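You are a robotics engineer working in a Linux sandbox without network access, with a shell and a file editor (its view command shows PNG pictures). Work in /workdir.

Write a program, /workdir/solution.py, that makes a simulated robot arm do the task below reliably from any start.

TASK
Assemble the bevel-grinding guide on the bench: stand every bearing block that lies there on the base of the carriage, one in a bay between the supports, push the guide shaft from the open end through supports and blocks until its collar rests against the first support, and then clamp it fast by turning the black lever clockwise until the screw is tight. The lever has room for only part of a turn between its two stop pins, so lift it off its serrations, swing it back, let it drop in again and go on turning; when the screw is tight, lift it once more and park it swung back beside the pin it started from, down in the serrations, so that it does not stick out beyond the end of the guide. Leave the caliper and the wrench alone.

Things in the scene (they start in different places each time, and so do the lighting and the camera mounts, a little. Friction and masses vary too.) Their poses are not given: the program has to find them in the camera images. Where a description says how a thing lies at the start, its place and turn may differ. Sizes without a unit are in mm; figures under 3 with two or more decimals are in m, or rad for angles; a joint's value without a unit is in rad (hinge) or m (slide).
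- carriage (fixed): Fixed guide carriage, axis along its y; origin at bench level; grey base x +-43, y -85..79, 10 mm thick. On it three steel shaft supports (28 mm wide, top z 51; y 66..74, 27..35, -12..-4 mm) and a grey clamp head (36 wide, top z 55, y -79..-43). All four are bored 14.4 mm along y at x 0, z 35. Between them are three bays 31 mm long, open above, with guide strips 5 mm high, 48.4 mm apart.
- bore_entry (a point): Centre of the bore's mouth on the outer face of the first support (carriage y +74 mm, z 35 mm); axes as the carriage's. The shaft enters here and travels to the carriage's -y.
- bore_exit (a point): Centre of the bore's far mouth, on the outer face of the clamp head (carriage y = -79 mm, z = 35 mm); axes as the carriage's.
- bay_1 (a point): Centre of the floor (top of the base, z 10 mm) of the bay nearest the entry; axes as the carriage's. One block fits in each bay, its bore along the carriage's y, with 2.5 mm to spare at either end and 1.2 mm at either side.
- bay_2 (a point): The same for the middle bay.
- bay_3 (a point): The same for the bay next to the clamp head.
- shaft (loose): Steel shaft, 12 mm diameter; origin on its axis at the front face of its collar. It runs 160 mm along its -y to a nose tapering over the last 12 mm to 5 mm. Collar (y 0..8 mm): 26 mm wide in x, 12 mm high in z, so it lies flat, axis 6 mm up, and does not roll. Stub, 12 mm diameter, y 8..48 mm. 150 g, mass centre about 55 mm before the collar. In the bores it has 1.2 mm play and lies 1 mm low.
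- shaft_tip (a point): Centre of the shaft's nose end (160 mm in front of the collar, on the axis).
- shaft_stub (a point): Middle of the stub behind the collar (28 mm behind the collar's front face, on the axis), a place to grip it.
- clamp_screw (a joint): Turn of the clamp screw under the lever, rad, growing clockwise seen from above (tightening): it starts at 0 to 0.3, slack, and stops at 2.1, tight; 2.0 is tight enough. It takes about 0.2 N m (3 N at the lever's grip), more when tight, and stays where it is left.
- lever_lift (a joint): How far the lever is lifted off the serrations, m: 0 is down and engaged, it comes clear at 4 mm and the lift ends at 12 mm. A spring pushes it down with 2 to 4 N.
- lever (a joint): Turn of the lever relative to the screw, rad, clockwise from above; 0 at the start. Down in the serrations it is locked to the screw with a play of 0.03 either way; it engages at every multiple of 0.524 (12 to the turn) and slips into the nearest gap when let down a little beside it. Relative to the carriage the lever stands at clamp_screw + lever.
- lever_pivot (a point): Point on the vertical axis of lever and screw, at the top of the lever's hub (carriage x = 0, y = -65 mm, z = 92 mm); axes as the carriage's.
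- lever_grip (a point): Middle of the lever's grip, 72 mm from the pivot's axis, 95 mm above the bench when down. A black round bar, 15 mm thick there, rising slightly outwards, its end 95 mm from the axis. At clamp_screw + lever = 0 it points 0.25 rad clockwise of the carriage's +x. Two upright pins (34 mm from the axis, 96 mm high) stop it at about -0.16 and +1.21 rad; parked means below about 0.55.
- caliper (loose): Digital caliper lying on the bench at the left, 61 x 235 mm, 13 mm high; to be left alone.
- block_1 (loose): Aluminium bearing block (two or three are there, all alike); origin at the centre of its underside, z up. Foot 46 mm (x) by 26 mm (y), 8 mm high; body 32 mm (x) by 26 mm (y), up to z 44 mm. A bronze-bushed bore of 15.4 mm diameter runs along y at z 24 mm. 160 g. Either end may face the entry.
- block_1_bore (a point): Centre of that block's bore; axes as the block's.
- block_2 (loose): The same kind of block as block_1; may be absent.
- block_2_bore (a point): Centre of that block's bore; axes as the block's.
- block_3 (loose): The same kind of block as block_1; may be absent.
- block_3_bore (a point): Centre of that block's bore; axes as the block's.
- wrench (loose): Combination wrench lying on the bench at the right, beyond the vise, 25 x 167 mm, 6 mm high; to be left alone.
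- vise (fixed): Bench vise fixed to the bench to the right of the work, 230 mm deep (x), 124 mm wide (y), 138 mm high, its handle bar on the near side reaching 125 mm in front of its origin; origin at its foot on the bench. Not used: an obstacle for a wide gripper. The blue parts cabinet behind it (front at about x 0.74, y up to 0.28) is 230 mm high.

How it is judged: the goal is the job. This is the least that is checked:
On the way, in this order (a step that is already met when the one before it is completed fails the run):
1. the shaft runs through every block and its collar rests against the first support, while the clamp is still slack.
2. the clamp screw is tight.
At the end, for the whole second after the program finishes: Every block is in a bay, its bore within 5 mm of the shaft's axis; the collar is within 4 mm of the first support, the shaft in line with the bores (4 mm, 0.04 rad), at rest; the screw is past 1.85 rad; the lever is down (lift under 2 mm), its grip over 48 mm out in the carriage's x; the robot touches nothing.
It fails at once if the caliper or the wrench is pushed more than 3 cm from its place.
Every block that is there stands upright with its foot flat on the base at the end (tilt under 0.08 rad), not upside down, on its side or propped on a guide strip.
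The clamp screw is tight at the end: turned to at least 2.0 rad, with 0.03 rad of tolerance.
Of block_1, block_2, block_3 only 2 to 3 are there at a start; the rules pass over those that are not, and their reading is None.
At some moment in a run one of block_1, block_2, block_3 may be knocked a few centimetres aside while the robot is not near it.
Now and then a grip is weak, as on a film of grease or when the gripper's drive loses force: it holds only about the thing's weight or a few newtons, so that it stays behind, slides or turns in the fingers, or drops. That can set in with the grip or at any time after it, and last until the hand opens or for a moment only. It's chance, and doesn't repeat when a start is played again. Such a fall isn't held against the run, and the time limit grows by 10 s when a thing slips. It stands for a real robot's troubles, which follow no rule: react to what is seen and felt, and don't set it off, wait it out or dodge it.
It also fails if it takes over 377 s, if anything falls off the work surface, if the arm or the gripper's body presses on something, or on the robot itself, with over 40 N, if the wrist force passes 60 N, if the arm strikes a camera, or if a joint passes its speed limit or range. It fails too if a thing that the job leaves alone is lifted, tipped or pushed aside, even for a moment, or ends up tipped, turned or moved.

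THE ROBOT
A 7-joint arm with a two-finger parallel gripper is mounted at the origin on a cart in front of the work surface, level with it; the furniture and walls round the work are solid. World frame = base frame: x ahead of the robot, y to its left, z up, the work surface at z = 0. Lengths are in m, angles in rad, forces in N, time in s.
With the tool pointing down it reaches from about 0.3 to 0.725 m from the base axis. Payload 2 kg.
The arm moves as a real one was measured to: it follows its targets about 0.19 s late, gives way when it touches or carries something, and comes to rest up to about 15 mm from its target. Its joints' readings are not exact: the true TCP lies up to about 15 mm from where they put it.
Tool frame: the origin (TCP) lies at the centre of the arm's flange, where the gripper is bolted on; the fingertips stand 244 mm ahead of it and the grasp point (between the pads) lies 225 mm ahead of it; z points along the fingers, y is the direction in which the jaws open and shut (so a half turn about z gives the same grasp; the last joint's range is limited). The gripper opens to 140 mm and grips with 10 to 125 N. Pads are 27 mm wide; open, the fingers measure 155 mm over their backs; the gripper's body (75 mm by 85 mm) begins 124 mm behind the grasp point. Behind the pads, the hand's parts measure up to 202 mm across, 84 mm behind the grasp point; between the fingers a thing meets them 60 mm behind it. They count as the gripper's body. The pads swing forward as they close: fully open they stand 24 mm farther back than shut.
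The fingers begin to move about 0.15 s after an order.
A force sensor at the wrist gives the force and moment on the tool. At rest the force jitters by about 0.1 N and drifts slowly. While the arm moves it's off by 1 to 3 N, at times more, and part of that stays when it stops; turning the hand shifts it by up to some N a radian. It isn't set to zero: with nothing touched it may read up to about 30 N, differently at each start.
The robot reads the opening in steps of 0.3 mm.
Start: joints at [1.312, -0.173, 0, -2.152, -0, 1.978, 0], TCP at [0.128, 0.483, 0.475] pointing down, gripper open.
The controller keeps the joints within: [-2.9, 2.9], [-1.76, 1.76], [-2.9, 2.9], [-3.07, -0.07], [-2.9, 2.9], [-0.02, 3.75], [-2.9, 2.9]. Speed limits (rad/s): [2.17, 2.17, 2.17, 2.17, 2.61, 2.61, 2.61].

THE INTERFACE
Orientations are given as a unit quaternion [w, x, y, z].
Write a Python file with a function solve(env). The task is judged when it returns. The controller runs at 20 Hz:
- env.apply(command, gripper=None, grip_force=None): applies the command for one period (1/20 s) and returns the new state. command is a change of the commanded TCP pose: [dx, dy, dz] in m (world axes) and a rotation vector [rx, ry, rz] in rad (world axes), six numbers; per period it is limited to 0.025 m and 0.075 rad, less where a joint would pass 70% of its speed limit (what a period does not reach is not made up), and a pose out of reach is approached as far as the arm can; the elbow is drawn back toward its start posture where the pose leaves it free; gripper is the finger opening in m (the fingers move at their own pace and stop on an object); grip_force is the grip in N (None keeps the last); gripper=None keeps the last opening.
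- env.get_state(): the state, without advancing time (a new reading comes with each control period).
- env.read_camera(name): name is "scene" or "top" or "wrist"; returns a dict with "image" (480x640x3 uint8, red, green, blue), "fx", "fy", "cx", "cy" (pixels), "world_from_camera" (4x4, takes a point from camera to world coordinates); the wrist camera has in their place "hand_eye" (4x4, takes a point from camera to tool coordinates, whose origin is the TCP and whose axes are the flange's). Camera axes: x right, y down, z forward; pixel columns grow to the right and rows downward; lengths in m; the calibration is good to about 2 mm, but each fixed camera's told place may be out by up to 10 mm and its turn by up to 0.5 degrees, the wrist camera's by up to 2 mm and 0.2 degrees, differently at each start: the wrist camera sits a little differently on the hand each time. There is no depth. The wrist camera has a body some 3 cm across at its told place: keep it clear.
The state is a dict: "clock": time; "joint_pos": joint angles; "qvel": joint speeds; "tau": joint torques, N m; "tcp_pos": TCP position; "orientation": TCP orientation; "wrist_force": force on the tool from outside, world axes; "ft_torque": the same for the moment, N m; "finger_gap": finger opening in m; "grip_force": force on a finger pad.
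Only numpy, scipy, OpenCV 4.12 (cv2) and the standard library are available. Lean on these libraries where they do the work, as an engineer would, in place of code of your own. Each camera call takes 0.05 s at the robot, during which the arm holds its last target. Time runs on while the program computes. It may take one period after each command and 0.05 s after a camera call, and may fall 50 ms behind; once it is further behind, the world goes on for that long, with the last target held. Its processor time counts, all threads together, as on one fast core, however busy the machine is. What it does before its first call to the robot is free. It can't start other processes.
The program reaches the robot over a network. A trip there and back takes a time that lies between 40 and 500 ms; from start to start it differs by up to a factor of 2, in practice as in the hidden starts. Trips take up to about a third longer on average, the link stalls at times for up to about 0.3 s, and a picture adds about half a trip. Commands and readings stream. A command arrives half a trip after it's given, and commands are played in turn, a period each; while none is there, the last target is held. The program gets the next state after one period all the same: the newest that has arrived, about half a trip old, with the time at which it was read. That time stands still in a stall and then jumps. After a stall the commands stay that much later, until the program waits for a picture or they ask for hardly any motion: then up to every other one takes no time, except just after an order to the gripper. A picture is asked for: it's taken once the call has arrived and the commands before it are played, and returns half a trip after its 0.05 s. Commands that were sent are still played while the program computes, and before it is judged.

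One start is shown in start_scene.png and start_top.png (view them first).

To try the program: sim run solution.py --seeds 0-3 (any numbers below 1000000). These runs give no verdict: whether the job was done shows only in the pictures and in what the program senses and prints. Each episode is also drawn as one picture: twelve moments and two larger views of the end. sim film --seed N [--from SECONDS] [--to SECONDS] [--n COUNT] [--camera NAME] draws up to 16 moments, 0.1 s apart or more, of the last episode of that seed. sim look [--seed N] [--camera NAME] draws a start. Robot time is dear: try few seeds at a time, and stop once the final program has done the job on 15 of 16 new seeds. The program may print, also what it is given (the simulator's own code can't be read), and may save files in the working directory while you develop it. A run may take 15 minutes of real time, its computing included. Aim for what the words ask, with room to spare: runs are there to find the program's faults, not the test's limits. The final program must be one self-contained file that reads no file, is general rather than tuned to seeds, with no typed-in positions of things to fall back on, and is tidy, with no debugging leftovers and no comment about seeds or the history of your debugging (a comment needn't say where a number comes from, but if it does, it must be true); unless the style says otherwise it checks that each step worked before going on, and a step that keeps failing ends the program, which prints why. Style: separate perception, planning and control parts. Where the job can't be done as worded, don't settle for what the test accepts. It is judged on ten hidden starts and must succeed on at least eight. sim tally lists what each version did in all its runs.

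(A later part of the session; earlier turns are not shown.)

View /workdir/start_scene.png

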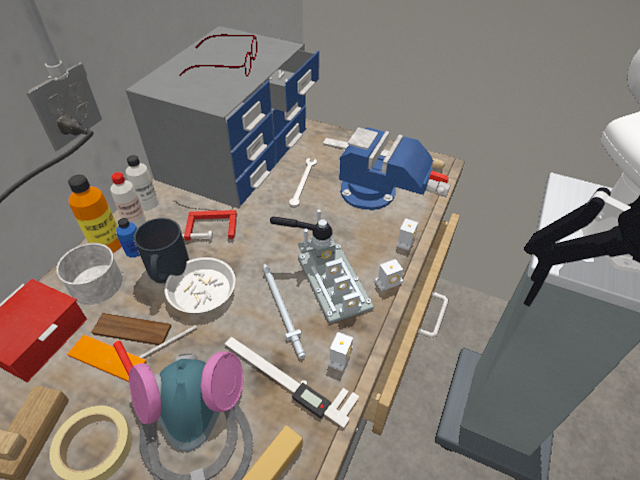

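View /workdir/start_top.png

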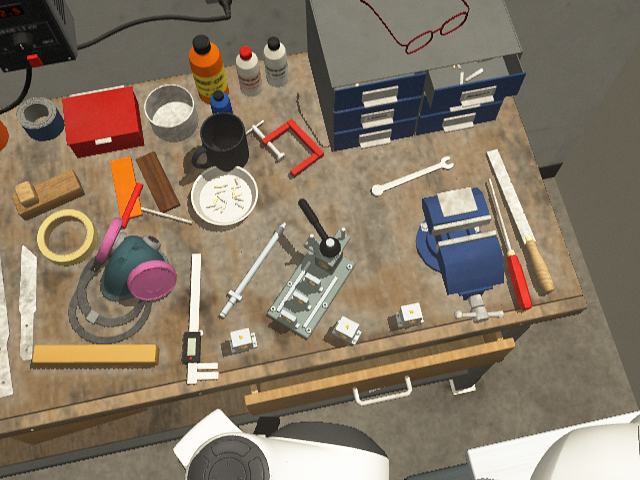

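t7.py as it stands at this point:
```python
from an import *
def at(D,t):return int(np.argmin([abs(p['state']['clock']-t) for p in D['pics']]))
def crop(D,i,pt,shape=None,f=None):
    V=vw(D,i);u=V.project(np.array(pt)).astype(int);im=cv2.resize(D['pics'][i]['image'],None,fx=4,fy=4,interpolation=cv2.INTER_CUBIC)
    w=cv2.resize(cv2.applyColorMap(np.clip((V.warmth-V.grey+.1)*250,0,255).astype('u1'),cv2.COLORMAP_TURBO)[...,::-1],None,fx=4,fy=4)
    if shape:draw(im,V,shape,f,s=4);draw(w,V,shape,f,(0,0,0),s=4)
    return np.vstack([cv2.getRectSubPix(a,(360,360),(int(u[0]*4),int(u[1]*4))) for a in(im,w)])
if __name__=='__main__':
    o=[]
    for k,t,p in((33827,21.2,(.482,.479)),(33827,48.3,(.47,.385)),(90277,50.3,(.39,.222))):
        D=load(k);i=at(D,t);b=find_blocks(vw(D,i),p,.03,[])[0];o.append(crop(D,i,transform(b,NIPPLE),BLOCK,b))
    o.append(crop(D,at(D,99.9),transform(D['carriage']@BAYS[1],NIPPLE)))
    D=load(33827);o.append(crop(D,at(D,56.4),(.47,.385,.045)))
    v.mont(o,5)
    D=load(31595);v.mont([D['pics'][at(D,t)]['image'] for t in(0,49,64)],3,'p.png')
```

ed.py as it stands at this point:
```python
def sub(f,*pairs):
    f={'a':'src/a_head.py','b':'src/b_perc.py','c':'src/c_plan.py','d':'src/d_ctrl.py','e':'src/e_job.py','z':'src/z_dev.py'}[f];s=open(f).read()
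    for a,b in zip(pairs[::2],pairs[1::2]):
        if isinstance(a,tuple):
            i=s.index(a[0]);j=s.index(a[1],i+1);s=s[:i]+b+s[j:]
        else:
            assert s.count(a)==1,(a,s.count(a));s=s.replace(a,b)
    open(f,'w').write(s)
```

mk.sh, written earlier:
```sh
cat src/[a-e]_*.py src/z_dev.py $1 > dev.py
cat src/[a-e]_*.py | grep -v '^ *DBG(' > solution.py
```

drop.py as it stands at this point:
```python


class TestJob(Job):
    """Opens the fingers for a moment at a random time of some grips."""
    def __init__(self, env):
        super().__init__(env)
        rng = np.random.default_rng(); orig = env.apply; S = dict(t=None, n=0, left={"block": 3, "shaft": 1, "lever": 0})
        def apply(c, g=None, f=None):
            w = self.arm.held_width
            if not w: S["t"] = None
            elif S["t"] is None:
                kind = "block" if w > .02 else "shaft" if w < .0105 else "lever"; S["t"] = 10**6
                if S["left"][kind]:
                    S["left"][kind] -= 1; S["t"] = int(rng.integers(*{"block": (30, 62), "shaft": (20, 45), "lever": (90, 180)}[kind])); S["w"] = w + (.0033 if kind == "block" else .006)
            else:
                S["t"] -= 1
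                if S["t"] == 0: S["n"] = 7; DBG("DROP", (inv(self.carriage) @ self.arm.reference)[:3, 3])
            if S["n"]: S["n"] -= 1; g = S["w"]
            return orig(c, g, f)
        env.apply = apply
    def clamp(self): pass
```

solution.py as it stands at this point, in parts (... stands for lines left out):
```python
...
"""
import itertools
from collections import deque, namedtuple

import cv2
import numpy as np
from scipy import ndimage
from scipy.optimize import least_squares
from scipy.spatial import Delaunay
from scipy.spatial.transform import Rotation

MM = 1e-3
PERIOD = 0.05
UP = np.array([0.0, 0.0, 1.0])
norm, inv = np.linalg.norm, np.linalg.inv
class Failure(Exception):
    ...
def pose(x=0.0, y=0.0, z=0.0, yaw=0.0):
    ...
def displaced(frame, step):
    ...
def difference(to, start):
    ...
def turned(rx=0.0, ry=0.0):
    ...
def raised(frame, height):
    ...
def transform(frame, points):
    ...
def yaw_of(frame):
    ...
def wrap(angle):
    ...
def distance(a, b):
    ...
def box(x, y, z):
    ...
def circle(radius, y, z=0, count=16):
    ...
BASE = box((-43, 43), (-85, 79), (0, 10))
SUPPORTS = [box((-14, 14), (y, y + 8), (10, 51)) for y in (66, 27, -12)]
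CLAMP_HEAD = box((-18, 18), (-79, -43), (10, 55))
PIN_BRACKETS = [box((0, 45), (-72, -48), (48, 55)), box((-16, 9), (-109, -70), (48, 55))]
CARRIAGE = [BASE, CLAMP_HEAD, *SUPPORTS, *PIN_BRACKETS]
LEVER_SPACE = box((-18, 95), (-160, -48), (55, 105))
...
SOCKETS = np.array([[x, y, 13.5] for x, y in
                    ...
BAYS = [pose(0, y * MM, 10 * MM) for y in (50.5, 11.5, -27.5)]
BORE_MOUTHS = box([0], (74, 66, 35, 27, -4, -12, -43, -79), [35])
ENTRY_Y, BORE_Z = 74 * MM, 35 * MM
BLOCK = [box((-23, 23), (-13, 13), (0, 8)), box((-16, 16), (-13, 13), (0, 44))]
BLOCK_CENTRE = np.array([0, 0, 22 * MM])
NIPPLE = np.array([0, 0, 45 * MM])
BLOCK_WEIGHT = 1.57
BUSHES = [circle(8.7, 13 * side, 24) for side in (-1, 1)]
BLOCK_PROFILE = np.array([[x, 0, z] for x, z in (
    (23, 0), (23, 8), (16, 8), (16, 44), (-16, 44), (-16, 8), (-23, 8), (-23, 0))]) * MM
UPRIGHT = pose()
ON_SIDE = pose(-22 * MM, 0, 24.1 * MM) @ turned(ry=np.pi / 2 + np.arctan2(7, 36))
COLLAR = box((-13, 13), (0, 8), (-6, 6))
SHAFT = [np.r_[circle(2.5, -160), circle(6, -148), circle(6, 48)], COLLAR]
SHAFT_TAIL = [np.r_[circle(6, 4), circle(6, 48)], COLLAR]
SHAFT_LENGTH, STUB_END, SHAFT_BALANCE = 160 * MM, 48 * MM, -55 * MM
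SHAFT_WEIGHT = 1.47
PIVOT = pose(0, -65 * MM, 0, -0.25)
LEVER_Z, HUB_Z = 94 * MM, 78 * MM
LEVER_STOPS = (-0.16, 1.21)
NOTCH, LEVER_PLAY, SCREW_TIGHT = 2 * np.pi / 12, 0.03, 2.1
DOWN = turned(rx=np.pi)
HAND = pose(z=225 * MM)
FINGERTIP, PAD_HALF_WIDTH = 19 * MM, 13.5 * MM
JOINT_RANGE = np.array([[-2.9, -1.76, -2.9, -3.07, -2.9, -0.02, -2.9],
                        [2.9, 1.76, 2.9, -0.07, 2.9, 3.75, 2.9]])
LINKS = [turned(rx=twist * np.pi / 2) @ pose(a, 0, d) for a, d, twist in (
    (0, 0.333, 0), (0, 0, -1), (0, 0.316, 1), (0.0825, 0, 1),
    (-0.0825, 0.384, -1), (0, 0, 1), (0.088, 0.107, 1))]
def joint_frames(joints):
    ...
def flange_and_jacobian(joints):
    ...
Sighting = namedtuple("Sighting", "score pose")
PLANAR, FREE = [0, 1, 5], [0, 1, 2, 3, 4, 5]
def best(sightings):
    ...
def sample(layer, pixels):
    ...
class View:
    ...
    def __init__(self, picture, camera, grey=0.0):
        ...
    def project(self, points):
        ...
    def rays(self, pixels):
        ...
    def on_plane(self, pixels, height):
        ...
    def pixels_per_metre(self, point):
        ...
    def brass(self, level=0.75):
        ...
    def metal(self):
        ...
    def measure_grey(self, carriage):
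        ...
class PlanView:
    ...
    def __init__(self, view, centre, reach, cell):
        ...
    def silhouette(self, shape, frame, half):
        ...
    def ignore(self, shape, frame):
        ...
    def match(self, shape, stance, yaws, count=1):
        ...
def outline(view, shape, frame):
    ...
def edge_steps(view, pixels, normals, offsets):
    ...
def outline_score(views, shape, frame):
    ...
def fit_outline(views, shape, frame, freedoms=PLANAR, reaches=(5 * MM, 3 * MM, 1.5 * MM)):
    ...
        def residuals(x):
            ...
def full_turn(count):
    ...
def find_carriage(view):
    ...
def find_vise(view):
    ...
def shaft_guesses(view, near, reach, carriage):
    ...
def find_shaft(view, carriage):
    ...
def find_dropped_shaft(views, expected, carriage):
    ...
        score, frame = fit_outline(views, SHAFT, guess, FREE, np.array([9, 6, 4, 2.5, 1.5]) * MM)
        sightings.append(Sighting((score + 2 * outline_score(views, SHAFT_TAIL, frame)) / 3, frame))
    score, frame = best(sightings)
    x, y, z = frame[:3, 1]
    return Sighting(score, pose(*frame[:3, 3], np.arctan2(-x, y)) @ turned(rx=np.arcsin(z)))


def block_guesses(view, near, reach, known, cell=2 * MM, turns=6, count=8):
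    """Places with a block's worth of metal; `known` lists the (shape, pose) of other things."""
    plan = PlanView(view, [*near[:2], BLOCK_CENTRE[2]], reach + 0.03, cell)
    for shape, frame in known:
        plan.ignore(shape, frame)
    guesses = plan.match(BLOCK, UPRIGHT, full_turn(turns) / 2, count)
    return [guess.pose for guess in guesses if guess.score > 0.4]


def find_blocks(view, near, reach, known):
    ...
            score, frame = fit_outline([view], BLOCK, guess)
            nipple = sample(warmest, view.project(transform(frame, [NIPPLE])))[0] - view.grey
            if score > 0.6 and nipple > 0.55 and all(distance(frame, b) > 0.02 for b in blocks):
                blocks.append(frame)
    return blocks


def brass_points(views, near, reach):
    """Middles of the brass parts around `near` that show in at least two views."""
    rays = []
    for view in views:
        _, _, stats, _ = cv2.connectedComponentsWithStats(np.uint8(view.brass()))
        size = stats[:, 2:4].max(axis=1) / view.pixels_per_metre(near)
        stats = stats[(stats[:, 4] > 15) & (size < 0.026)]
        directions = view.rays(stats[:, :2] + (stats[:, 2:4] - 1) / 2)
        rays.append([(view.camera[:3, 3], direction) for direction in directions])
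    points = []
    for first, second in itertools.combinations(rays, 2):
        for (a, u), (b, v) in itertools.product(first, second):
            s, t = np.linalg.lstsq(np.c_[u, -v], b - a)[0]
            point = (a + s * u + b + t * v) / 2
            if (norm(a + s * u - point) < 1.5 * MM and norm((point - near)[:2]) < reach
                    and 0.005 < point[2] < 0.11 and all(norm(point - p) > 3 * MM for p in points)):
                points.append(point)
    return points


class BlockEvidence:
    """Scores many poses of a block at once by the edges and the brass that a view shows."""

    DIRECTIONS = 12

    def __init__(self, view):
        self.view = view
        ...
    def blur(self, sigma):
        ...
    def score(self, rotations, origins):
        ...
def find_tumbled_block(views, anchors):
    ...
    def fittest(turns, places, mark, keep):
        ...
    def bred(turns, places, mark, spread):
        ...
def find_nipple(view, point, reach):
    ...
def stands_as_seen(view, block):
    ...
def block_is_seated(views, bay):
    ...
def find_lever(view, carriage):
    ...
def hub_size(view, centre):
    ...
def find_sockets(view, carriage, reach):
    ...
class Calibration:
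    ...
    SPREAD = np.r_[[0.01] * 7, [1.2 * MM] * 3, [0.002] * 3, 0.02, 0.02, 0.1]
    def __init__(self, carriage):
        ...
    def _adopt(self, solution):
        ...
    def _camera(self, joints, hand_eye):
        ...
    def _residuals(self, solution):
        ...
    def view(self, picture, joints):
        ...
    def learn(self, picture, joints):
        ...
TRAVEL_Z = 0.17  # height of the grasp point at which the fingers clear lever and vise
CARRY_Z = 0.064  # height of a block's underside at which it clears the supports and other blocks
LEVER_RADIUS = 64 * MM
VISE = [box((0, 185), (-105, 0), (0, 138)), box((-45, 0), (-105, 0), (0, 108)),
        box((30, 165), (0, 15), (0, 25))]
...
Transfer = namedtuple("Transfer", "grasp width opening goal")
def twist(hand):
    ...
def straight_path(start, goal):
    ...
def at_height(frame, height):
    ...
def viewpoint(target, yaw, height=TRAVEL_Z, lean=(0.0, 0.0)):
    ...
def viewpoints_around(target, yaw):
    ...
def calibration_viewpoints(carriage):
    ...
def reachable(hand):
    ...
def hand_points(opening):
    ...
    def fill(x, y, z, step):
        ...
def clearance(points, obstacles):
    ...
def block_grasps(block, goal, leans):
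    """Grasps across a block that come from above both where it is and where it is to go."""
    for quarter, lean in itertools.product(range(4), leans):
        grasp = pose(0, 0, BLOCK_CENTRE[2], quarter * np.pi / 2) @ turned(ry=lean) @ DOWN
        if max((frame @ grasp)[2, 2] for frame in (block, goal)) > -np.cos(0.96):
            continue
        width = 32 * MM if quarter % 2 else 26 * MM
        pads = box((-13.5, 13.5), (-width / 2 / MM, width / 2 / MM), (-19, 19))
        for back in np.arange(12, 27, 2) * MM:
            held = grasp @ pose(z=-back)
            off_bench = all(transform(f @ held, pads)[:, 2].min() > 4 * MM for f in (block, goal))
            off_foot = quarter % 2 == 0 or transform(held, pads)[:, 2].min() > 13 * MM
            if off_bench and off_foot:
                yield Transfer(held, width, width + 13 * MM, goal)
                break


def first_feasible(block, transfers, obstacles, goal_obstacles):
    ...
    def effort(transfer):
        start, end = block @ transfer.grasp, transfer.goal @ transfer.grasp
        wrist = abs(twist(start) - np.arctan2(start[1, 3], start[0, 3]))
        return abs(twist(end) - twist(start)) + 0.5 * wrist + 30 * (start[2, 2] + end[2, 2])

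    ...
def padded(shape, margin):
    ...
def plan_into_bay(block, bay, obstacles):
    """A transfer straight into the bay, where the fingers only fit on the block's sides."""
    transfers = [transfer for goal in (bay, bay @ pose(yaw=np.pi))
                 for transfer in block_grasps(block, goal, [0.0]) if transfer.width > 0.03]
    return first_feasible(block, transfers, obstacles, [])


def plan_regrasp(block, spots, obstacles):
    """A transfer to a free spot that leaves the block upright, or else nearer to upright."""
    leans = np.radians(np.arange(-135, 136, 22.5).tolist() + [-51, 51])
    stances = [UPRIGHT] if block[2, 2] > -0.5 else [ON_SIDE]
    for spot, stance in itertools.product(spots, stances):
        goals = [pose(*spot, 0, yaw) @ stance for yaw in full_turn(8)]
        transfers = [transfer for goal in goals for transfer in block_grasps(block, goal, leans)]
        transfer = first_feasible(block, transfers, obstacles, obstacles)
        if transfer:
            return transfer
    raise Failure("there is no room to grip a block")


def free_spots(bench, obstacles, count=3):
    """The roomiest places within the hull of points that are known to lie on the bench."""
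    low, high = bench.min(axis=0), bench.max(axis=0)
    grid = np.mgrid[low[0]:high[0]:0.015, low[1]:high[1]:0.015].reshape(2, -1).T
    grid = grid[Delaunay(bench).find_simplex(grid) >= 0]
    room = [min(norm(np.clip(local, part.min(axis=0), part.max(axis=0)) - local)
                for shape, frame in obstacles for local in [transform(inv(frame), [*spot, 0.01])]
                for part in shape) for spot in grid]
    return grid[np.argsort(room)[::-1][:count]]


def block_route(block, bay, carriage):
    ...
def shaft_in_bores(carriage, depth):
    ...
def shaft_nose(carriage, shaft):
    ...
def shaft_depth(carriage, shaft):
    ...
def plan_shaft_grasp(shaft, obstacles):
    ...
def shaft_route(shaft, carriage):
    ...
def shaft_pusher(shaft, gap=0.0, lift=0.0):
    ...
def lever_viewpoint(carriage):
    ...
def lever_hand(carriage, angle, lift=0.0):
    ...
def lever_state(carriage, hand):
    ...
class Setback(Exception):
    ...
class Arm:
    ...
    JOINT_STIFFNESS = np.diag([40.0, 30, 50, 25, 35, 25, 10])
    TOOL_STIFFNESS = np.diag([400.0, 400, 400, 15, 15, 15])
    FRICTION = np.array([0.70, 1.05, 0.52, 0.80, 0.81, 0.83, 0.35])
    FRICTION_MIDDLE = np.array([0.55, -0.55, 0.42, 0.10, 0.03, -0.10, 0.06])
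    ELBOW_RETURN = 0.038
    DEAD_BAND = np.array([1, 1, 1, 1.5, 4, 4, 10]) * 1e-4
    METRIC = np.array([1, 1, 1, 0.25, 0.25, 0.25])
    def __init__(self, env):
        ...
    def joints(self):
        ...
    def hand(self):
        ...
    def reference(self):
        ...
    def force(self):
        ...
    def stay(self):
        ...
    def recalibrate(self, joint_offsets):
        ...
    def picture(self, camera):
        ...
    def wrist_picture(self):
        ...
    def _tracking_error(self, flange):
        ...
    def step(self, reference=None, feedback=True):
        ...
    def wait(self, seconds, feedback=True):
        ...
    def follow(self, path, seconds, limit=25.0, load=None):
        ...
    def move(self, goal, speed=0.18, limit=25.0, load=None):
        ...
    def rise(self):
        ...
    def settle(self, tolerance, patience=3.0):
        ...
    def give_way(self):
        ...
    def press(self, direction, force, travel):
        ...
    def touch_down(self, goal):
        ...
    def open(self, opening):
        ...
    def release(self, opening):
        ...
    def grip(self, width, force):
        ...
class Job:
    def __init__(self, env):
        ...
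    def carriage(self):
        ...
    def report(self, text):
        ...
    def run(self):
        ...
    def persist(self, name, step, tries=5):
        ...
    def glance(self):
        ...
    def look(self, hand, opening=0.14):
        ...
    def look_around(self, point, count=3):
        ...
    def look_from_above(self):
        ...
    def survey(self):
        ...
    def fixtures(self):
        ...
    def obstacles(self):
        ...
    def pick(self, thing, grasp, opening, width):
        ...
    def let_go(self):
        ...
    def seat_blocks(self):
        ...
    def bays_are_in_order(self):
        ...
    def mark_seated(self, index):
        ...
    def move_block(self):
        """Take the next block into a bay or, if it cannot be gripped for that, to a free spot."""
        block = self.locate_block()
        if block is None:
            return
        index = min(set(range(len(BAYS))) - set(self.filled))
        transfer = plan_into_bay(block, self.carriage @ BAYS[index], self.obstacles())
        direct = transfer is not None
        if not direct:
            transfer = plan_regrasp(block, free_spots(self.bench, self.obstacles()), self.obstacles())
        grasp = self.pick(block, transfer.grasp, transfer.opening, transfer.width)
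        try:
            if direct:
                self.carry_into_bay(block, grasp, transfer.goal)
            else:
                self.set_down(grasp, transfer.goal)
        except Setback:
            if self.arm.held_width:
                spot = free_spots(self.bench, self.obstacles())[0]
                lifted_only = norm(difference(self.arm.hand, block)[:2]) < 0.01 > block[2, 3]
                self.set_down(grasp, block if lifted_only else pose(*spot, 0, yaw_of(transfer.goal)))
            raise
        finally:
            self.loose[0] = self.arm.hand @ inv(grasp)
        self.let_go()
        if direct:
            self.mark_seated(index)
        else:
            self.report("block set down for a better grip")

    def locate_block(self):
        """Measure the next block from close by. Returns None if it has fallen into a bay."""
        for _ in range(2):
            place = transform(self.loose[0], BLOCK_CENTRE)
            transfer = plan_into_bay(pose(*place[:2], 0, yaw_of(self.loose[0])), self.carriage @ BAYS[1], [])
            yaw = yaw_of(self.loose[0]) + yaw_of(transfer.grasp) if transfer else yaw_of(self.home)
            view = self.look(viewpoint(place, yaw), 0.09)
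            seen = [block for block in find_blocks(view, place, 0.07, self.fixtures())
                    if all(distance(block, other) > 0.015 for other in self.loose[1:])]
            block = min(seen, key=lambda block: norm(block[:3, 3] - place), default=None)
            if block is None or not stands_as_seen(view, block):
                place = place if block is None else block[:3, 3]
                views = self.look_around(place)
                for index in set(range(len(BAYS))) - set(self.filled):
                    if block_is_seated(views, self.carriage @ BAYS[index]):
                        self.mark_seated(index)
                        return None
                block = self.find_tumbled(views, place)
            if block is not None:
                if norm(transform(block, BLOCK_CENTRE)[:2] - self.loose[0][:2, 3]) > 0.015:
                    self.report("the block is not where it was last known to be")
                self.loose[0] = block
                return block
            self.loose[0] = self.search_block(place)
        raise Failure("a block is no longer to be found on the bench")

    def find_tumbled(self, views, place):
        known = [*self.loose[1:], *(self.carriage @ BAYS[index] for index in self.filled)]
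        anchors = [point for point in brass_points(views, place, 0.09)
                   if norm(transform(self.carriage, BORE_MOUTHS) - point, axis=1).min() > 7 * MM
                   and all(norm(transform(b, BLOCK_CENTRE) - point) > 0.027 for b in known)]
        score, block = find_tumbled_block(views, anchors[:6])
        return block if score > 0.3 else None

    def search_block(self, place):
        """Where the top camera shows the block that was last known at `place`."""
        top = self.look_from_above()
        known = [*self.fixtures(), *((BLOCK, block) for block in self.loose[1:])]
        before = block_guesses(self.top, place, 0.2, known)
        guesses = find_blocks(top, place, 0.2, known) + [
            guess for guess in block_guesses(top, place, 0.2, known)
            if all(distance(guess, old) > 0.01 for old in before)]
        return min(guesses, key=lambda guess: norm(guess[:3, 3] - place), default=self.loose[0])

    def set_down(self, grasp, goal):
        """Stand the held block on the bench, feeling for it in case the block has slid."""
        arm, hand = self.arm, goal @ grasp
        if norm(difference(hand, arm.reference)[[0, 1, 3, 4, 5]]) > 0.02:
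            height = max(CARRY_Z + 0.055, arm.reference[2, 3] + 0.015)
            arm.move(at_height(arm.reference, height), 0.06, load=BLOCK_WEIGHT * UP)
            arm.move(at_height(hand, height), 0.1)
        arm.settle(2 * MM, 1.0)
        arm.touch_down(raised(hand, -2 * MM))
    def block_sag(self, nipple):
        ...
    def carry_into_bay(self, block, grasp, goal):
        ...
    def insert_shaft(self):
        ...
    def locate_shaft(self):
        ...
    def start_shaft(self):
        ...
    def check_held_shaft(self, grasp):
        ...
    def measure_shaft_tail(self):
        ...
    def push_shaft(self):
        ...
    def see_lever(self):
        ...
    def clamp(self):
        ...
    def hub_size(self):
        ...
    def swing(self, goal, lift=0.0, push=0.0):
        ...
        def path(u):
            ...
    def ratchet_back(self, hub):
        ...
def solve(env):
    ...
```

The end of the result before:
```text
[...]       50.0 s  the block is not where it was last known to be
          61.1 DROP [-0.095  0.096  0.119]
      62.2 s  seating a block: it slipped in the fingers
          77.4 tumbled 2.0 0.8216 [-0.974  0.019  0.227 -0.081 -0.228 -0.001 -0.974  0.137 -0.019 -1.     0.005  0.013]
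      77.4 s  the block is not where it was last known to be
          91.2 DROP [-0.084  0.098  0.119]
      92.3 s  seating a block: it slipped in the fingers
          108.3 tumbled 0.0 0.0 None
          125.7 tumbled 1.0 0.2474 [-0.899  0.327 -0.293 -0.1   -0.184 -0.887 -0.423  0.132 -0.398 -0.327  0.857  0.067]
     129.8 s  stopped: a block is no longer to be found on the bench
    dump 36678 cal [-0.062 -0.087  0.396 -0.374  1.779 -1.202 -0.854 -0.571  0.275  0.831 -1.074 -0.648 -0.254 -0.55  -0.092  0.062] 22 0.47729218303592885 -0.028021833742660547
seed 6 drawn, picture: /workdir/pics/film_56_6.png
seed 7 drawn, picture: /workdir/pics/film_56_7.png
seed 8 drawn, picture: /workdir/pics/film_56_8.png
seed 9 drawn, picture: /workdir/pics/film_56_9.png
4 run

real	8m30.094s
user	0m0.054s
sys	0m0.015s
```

```bash
cd /workdir; python3 - <<'E'
from t7 import *
o=[]
for k,ts in((14415,(0,20.8)),(39173,(0,35.7)),(36678,(98,101,104,108,113,119,122,125))):
    D=load(k);o+=[D['pics'][at(D,t)]['image'] for t in ts]
v.mont(o,3)
E
```

View /workdir/m.png

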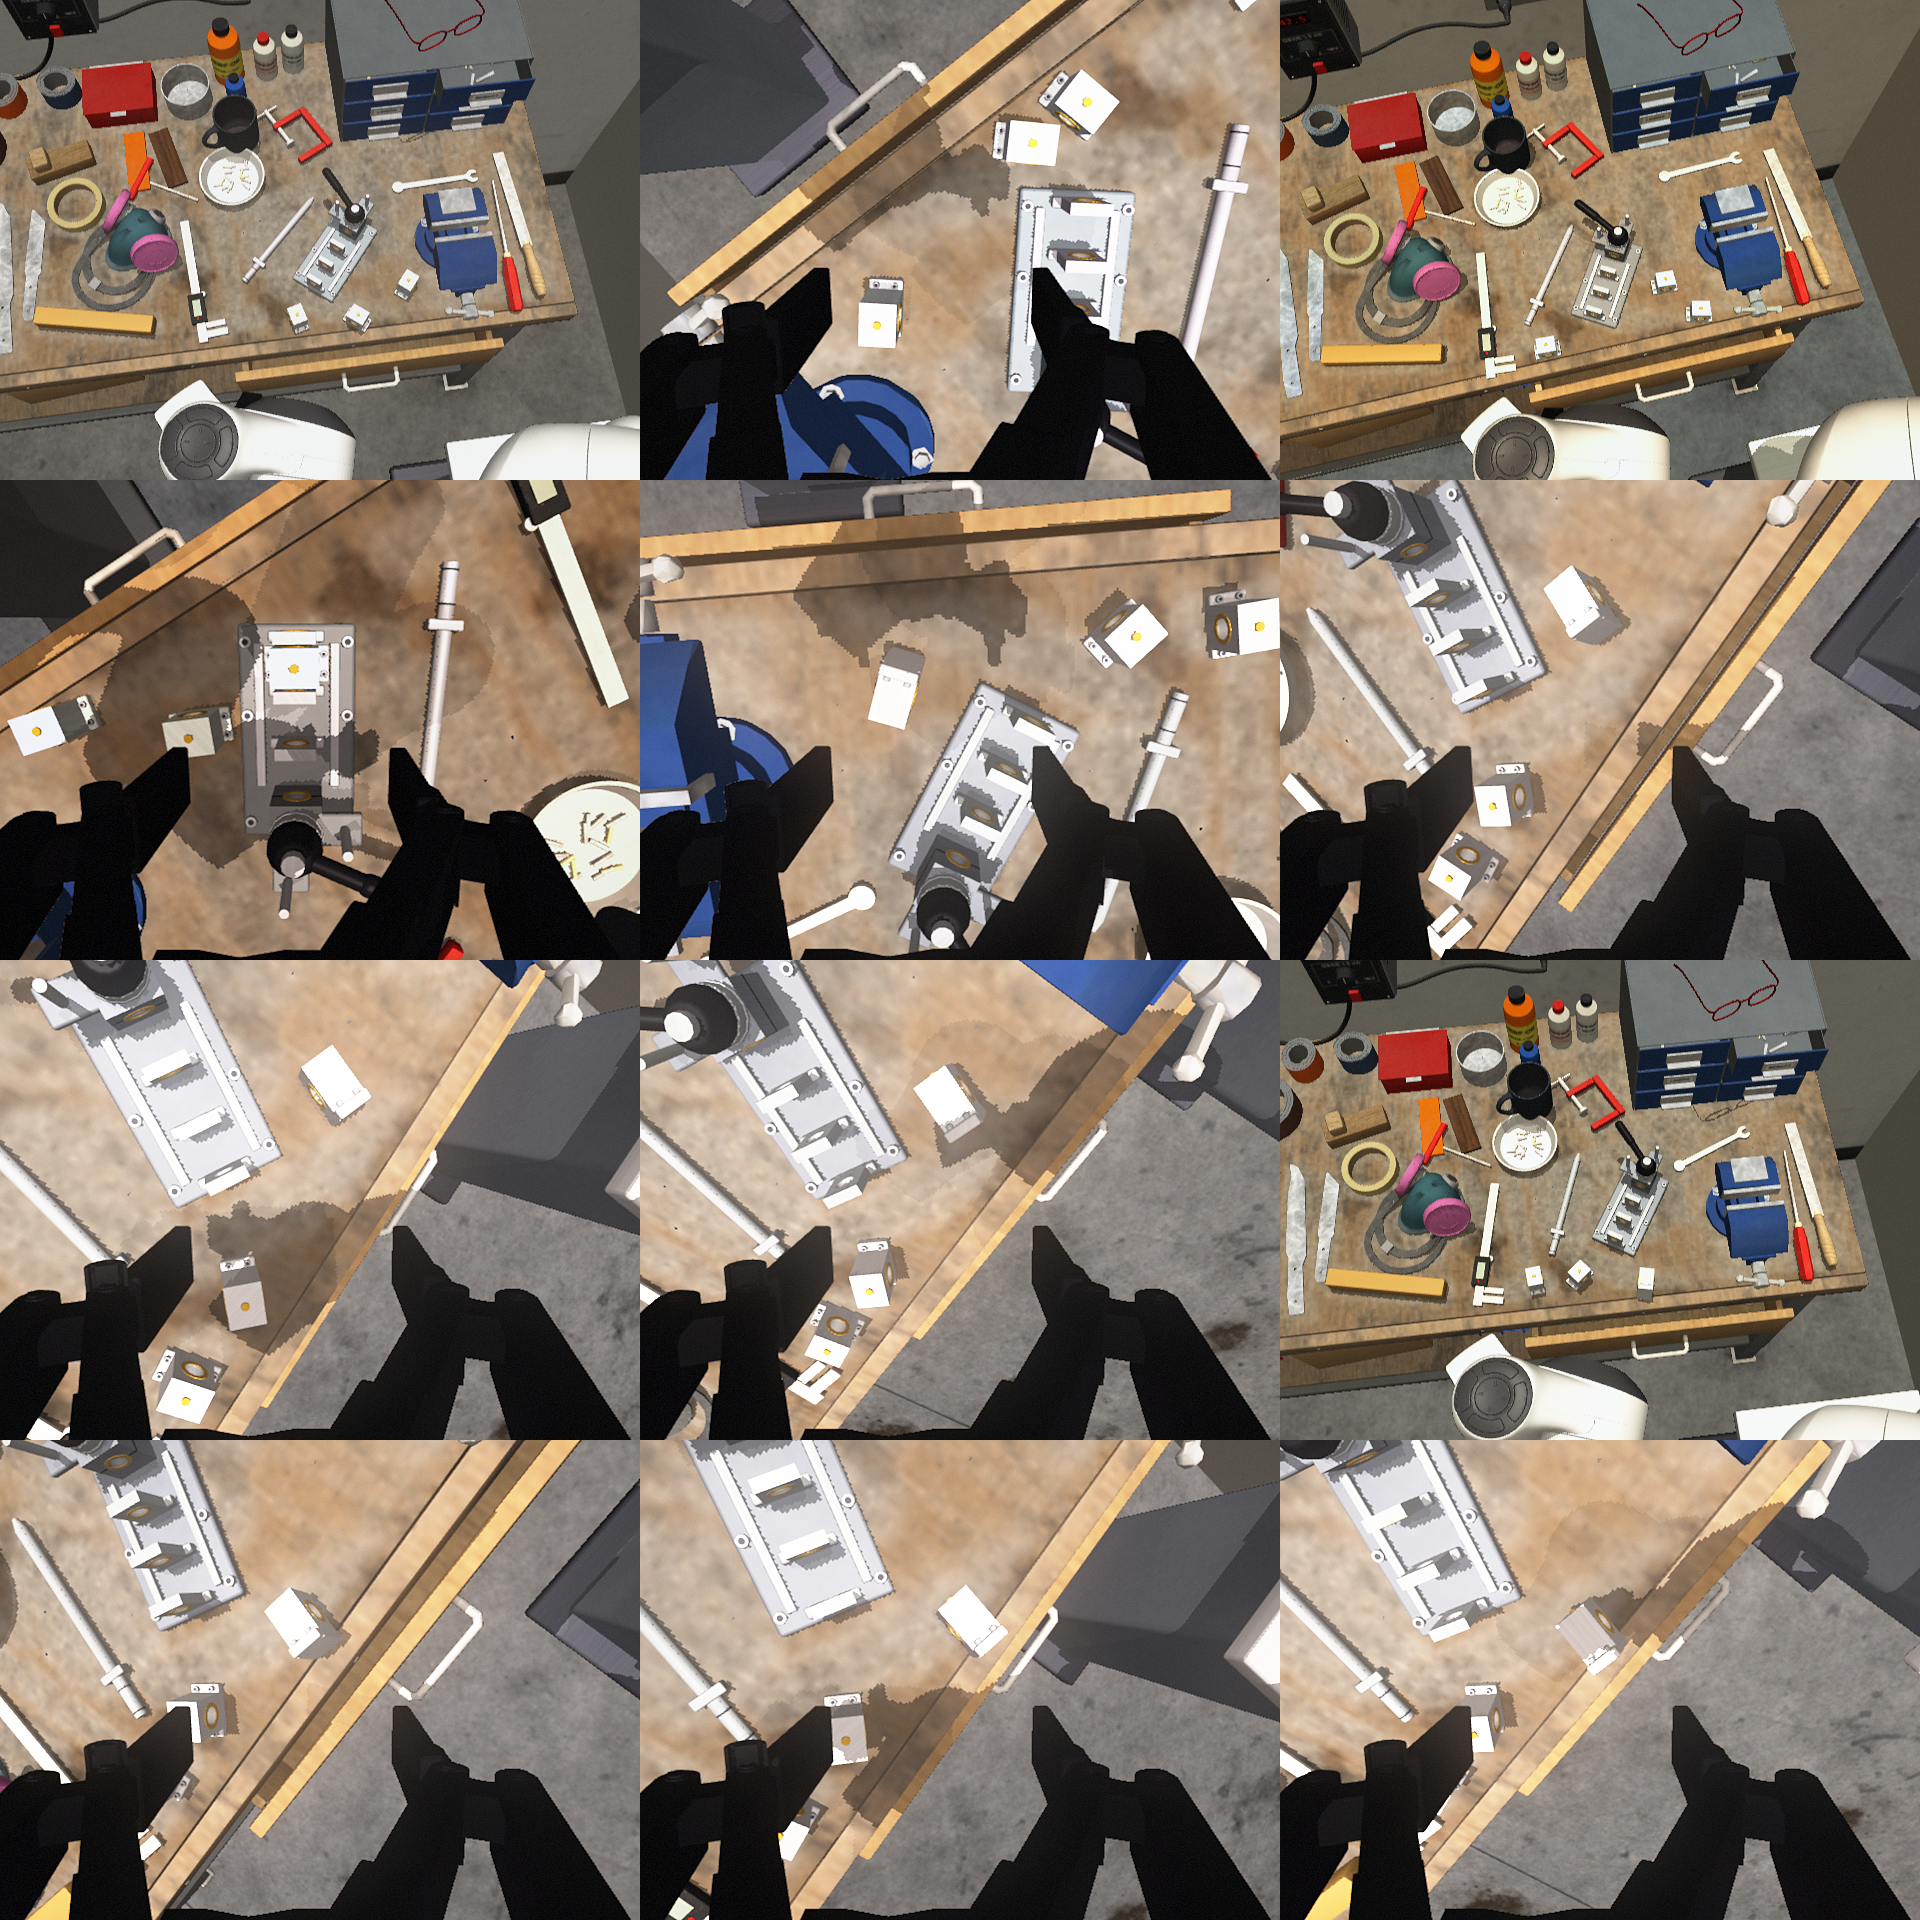

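```bash
cd /workdir; python3 - <<'E'
from ed import sub
sub('a','import least_squares','import least_squares, linear_sum_assignment')
sub('b',('def brass_points','class BlockEvidence'),'''def brass_points(views, near):
    """Where the middles of brass parts may be: triangulated, and guessed from single views."""
    blobs = []
    for view in views:
        _, _, stats, _ = cv2.connectedComponentsWithStats(np.uint8(view.brass()))
        size = stats[:, 2:4].max(axis=1) / view.pixels_per_metre(near)
        stats = stats[(stats[:, 4] > 15) & (size < 0.026)]
        blobs += [(view, pixel) for pixel in stats[:, :2] + (stats[:, 2:4] - 1) / 2]
    crossings = []
    for (first, p), (second, q) in itertools.combinations(blobs, 2):
        a, b, u, v = first.camera[:3, 3], second.camera[:3, 3], first.rays(p), second.rays(q)
        s, t = np.linalg.lstsq(np.c_[u, -v], b - a)[0]
        point = (a + s * u + b + t * v) / 2
        if (norm(a + s * u - point) < 1.5 * MM and 0.005 < point[2] < 0.11
                and all(norm(point - other) > 3 * MM for other in crossings)):
            crossings.append(point)
    return [crossings] + [[view.on_plane(pixel, height) for view, pixel in blobs]
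                          for height in (0.02, 0.035, 0.05, 0.07)]


''',
'def block_guesses','def block_guesses')
sub('c','np.arange(12, 27, 2)','np.arange(14, 29, 2)',
'''                yield Transfer(held, width, width + 13 * MM, goal)
''','''                yield from (Transfer(held, width, width + spare * MM, goal) for spare in (13, 7))
''',
"return abs(twist(end) - twist(start)) + 0.5 * wrist + 30 * (start[2, 2] + end[2, 2])",
"""lean = max(start[2, 2], end[2, 2])
        return abs(twist(end) - twist(start)) + 0.5 * wrist + 30 * lean - 1e3 * (transfer.opening - transfer.width)""",
('def plan_regrasp','def free_spots'),'''def plan_regrasp(block, spots, bay, obstacles):
    """A transfer to a spot from which the block can go into the bay, or half way to upright."""
    leans = np.radians([*range(-135, 136, 15), -51, 51])
    for spot in spots:
        goals = [pose(*spot, 0, yaw) for yaw in full_turn(8)[:4]]
        if block[2, 2] > -0.5:
            goals, stance = [goal for goal in goals if plan_into_bay(goal, bay, obstacles)], UPRIGHT
        else:
            stance = ON_SIDE
        transfers = [transfer for goal in goals for yaw in (0, np.pi)
                     for transfer in block_grasps(block, goal @ pose(yaw=yaw) @ stance, leans)]
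        transfer = first_feasible(block, transfers, obstacles, obstacles)
        if transfer:
            return transfer
    return None


''')
sub('e',('        transfer = plan_into_bay(block, self.carriage @ BAYS[index]','        grasp = self.pick(block'),'''        bay, obstacles = self.carriage @ BAYS[index], self.obstacles()
        transfer = plan_into_bay(block, bay, obstacles)
        direct = transfer is not None
        if not direct:
            transfer = plan_regrasp(block, free_spots(self.bench, obstacles), bay, obstacles)
        if transfer is None:
            self.loose.append(self.loose.pop(0))
            raise Setback("there is no room to grip it")
''',
'spot = free_spots(self.bench, self.obstacles())[0]','spot = free_spots(self.bench, obstacles)[0]',
('    def locate_block','    def search_block'),'''    def locate_block(self):
        """Measure the next block from close by. Returns None if it has fallen into a bay."""
        for last_try in (False, True):
            place = transform(self.loose[0], BLOCK_CENTRE)
            view = self.look(block_viewpoint(self.loose[0], self.carriage), 0.09)
            if self.update_loose(view, place) and stands_as_seen(view, self.loose[0]):
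                return self.loose[0]
            place = transform(self.loose[0], BLOCK_CENTRE)
            views = self.look_around(place)
            for index in set(range(len(BAYS))) - set(self.filled):
                if block_is_seated(views, self.carriage @ BAYS[index]):
                    self.mark_seated(index)
                    return None
            if self.update_tumbled(views, place):
                return self.loose[0]
            if not last_try:
                self.loose[0] = self.search_block(place)
        raise Failure("a block is no longer to be found on the bench")

    def update_loose(self, view, place):
        """Match the upright blocks in the view to the loose ones; says if the next is among them."""
        seen = find_blocks(view, place, 0.1, self.fixtures())
        moves = np.array([[distance(old, new) for new in seen] for old in self.loose])
        olds, news = linear_sum_assignment(moves)
        for old, new in zip(olds, news):
            if moves[old, new] > 0.015:
                self.report(f"a block has moved by {moves[old, new] / MM:.0f} mm")
            self.loose[old] = seen[new]
        return 0 in olds

    def update_tumbled(self, views, place):
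        """Look for the next block in any attitude, at brass that nothing else accounts for."""
        others = [*self.loose[1:], *(self.carriage @ BAYS[index] for index in self.filled)]
        mouths = transform(self.carriage, BORE_MOUTHS)
        for points in brass_points(views, place):
            anchors = [point for point in sorted(points, key=lambda point: norm(point - place))
                       if norm((point - place)[:2]) < 0.1
                       and norm(mouths - point, axis=1).min() > 7 * MM
                       and all(norm(transform(b, BLOCK_CENTRE) - point) > 0.027 for b in others)]
            if anchors:
                score, block = find_tumbled_block(views, anchors[:6])
                DBG("tumbled", len(anchors), score, (inv(self.carriage) @ block)[:3].ravel())
                if score > 0.42:
                    self.loose[0] = block
                    return True
        return False

''')
sub('c','def plan_regrasp','''def block_viewpoint(block, carriage):
    """A view of the block with the hand already turned the way it is likely to grip it."""
    standing = pose(*transform(block, BLOCK_CENTRE)[:2], 0, yaw_of(block))
    transfer = plan_into_bay(standing, carriage @ BAYS[1], [])
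    return viewpoint(standing[:3, 3], yaw_of(standing @ transfer.grasp if transfer else carriage))


def plan_regrasp''')
E
sed -i 's/"block": 3, "shaft": 1/"block": 2, "shaft": 1/; s/(30, 62)/(35, 58)/; s/(20, 45)/(35, 60)/' drop.py
sh mk.sh drop.py; cat > t8.py <<'E'
from t7 import *
cv2.setNumThreads(1)
D=load(36678);C=D['carriage'];top=vw(D,0);top.measure_grey(C)
j=Job.__new__(Job);j.calibration=Calibration(C);j.shaft=find_shaft(top,C);j.filled=[];j.vise=find_vise(top);j.loose=sorted(find_blocks(top,C[:3,3],.28,j.fixtures()),key=lambda b:b[0,3])
j.bench=np.array([f[:2,3] for f in (*j.loose,j.shaft,C)])
for ts in((101,104,108),(119,122,125)):
    t=time.time();print(j.update_tumbled([vw(D,at(D,t)) for t in ts],transform(C,[-.084,.098,.1])),time.time()-t)
b=j.loose[0]
for b in (b,pose(.44,.25,.044,1)@turned(rx=np.pi),pose(.44,.25,.013,1)@turned(rx=np.pi/2),pose(.44,.25,.013,2.5)@turned(rx=np.pi/2),pose(.44,.25,.013,4)@turned(rx=np.pi/2),pose(.44,.25,.013,5.5)@turned(rx=np.pi/2),pose(.4,.17,0,1.5),pose(.4,.17,0,.8),pose(.43,.18,0,.8)):
    t=time.time();o=j.obstacles();r=plan_regrasp(b,free_spots(j.bench,o),C@BAYS[0],o);print(time.time()-t,r and (r.goal[:3,3],(b@r.grasp)[:3,2],(r.goal@r.grasp)[:3,2],r.grasp[:3,3],r.width))
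E
python3 t8.py
```

```text
      0.0 tumbled 4.0 0.3389 [ 0.482  0.84   0.25  -0.155 -0.829  0.529 -0.18   0.164 -0.283 -0.12   0.952 -0.023]
      0.0 tumbled 4.0 0.3341 [ 0.518  0.811  0.271 -0.15  -0.812  0.566 -0.142  0.159 -0.268 -0.146  0.952 -0.008]
      0.0 tumbled 5.0 0.3008 [ 0.678  0.495 -0.543 -0.119  0.482 -0.858 -0.179  0.142 -0.554 -0.141 -0.82   0.064]
      0.0 tumbled 8.0 0.2678 [ 0.081 -0.871 -0.485 -0.129  0.438 -0.406  0.802  0.115 -0.895 -0.277  0.348  0.052]
False 14.423665523529053
      0.0 tumbled 1.0 0.2491 [-0.889  0.362 -0.281 -0.1   -0.216 -0.871 -0.441  0.132 -0.405 -0.331  0.853  0.067]
      0.0 tumbled 10.0 0.6509 [-0.06   0.949  0.31  -0.09   0.179  0.316 -0.932  0.14  -0.982 -0.001 -0.189  0.024]
True 5.436146974563599
0.10542106628417969 (array([0.42 , 0.224, 0.   ]), array([-0.745,  0.172, -0.644]), array([ 0.55 , -0.55 , -0.629]), array([-0.011,  0.   ,  0.031]), 0.026000000000000002)
0.29463958740234375 None
0.6096374988555908 None
0.6609652042388916 None
0.10826516151428223 (array([0.42 , 0.224, 0.   ]), array([ 0.535, -0.462, -0.707]), array([-0.707,  0.   , -0.707]), array([-0.   ,  0.014,  0.036]), 0.032)
0.7233872413635254 None
4.140582323074341 None
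4.100367307662964 None
0.5742092132568359 (array([0.42 , 0.224, 0.   ]), array([ 0.507, -0.493, -0.707]), array([ 0.5  , -0.5  , -0.707]), array([0.   , 0.014, 0.036]), 0.032)
```

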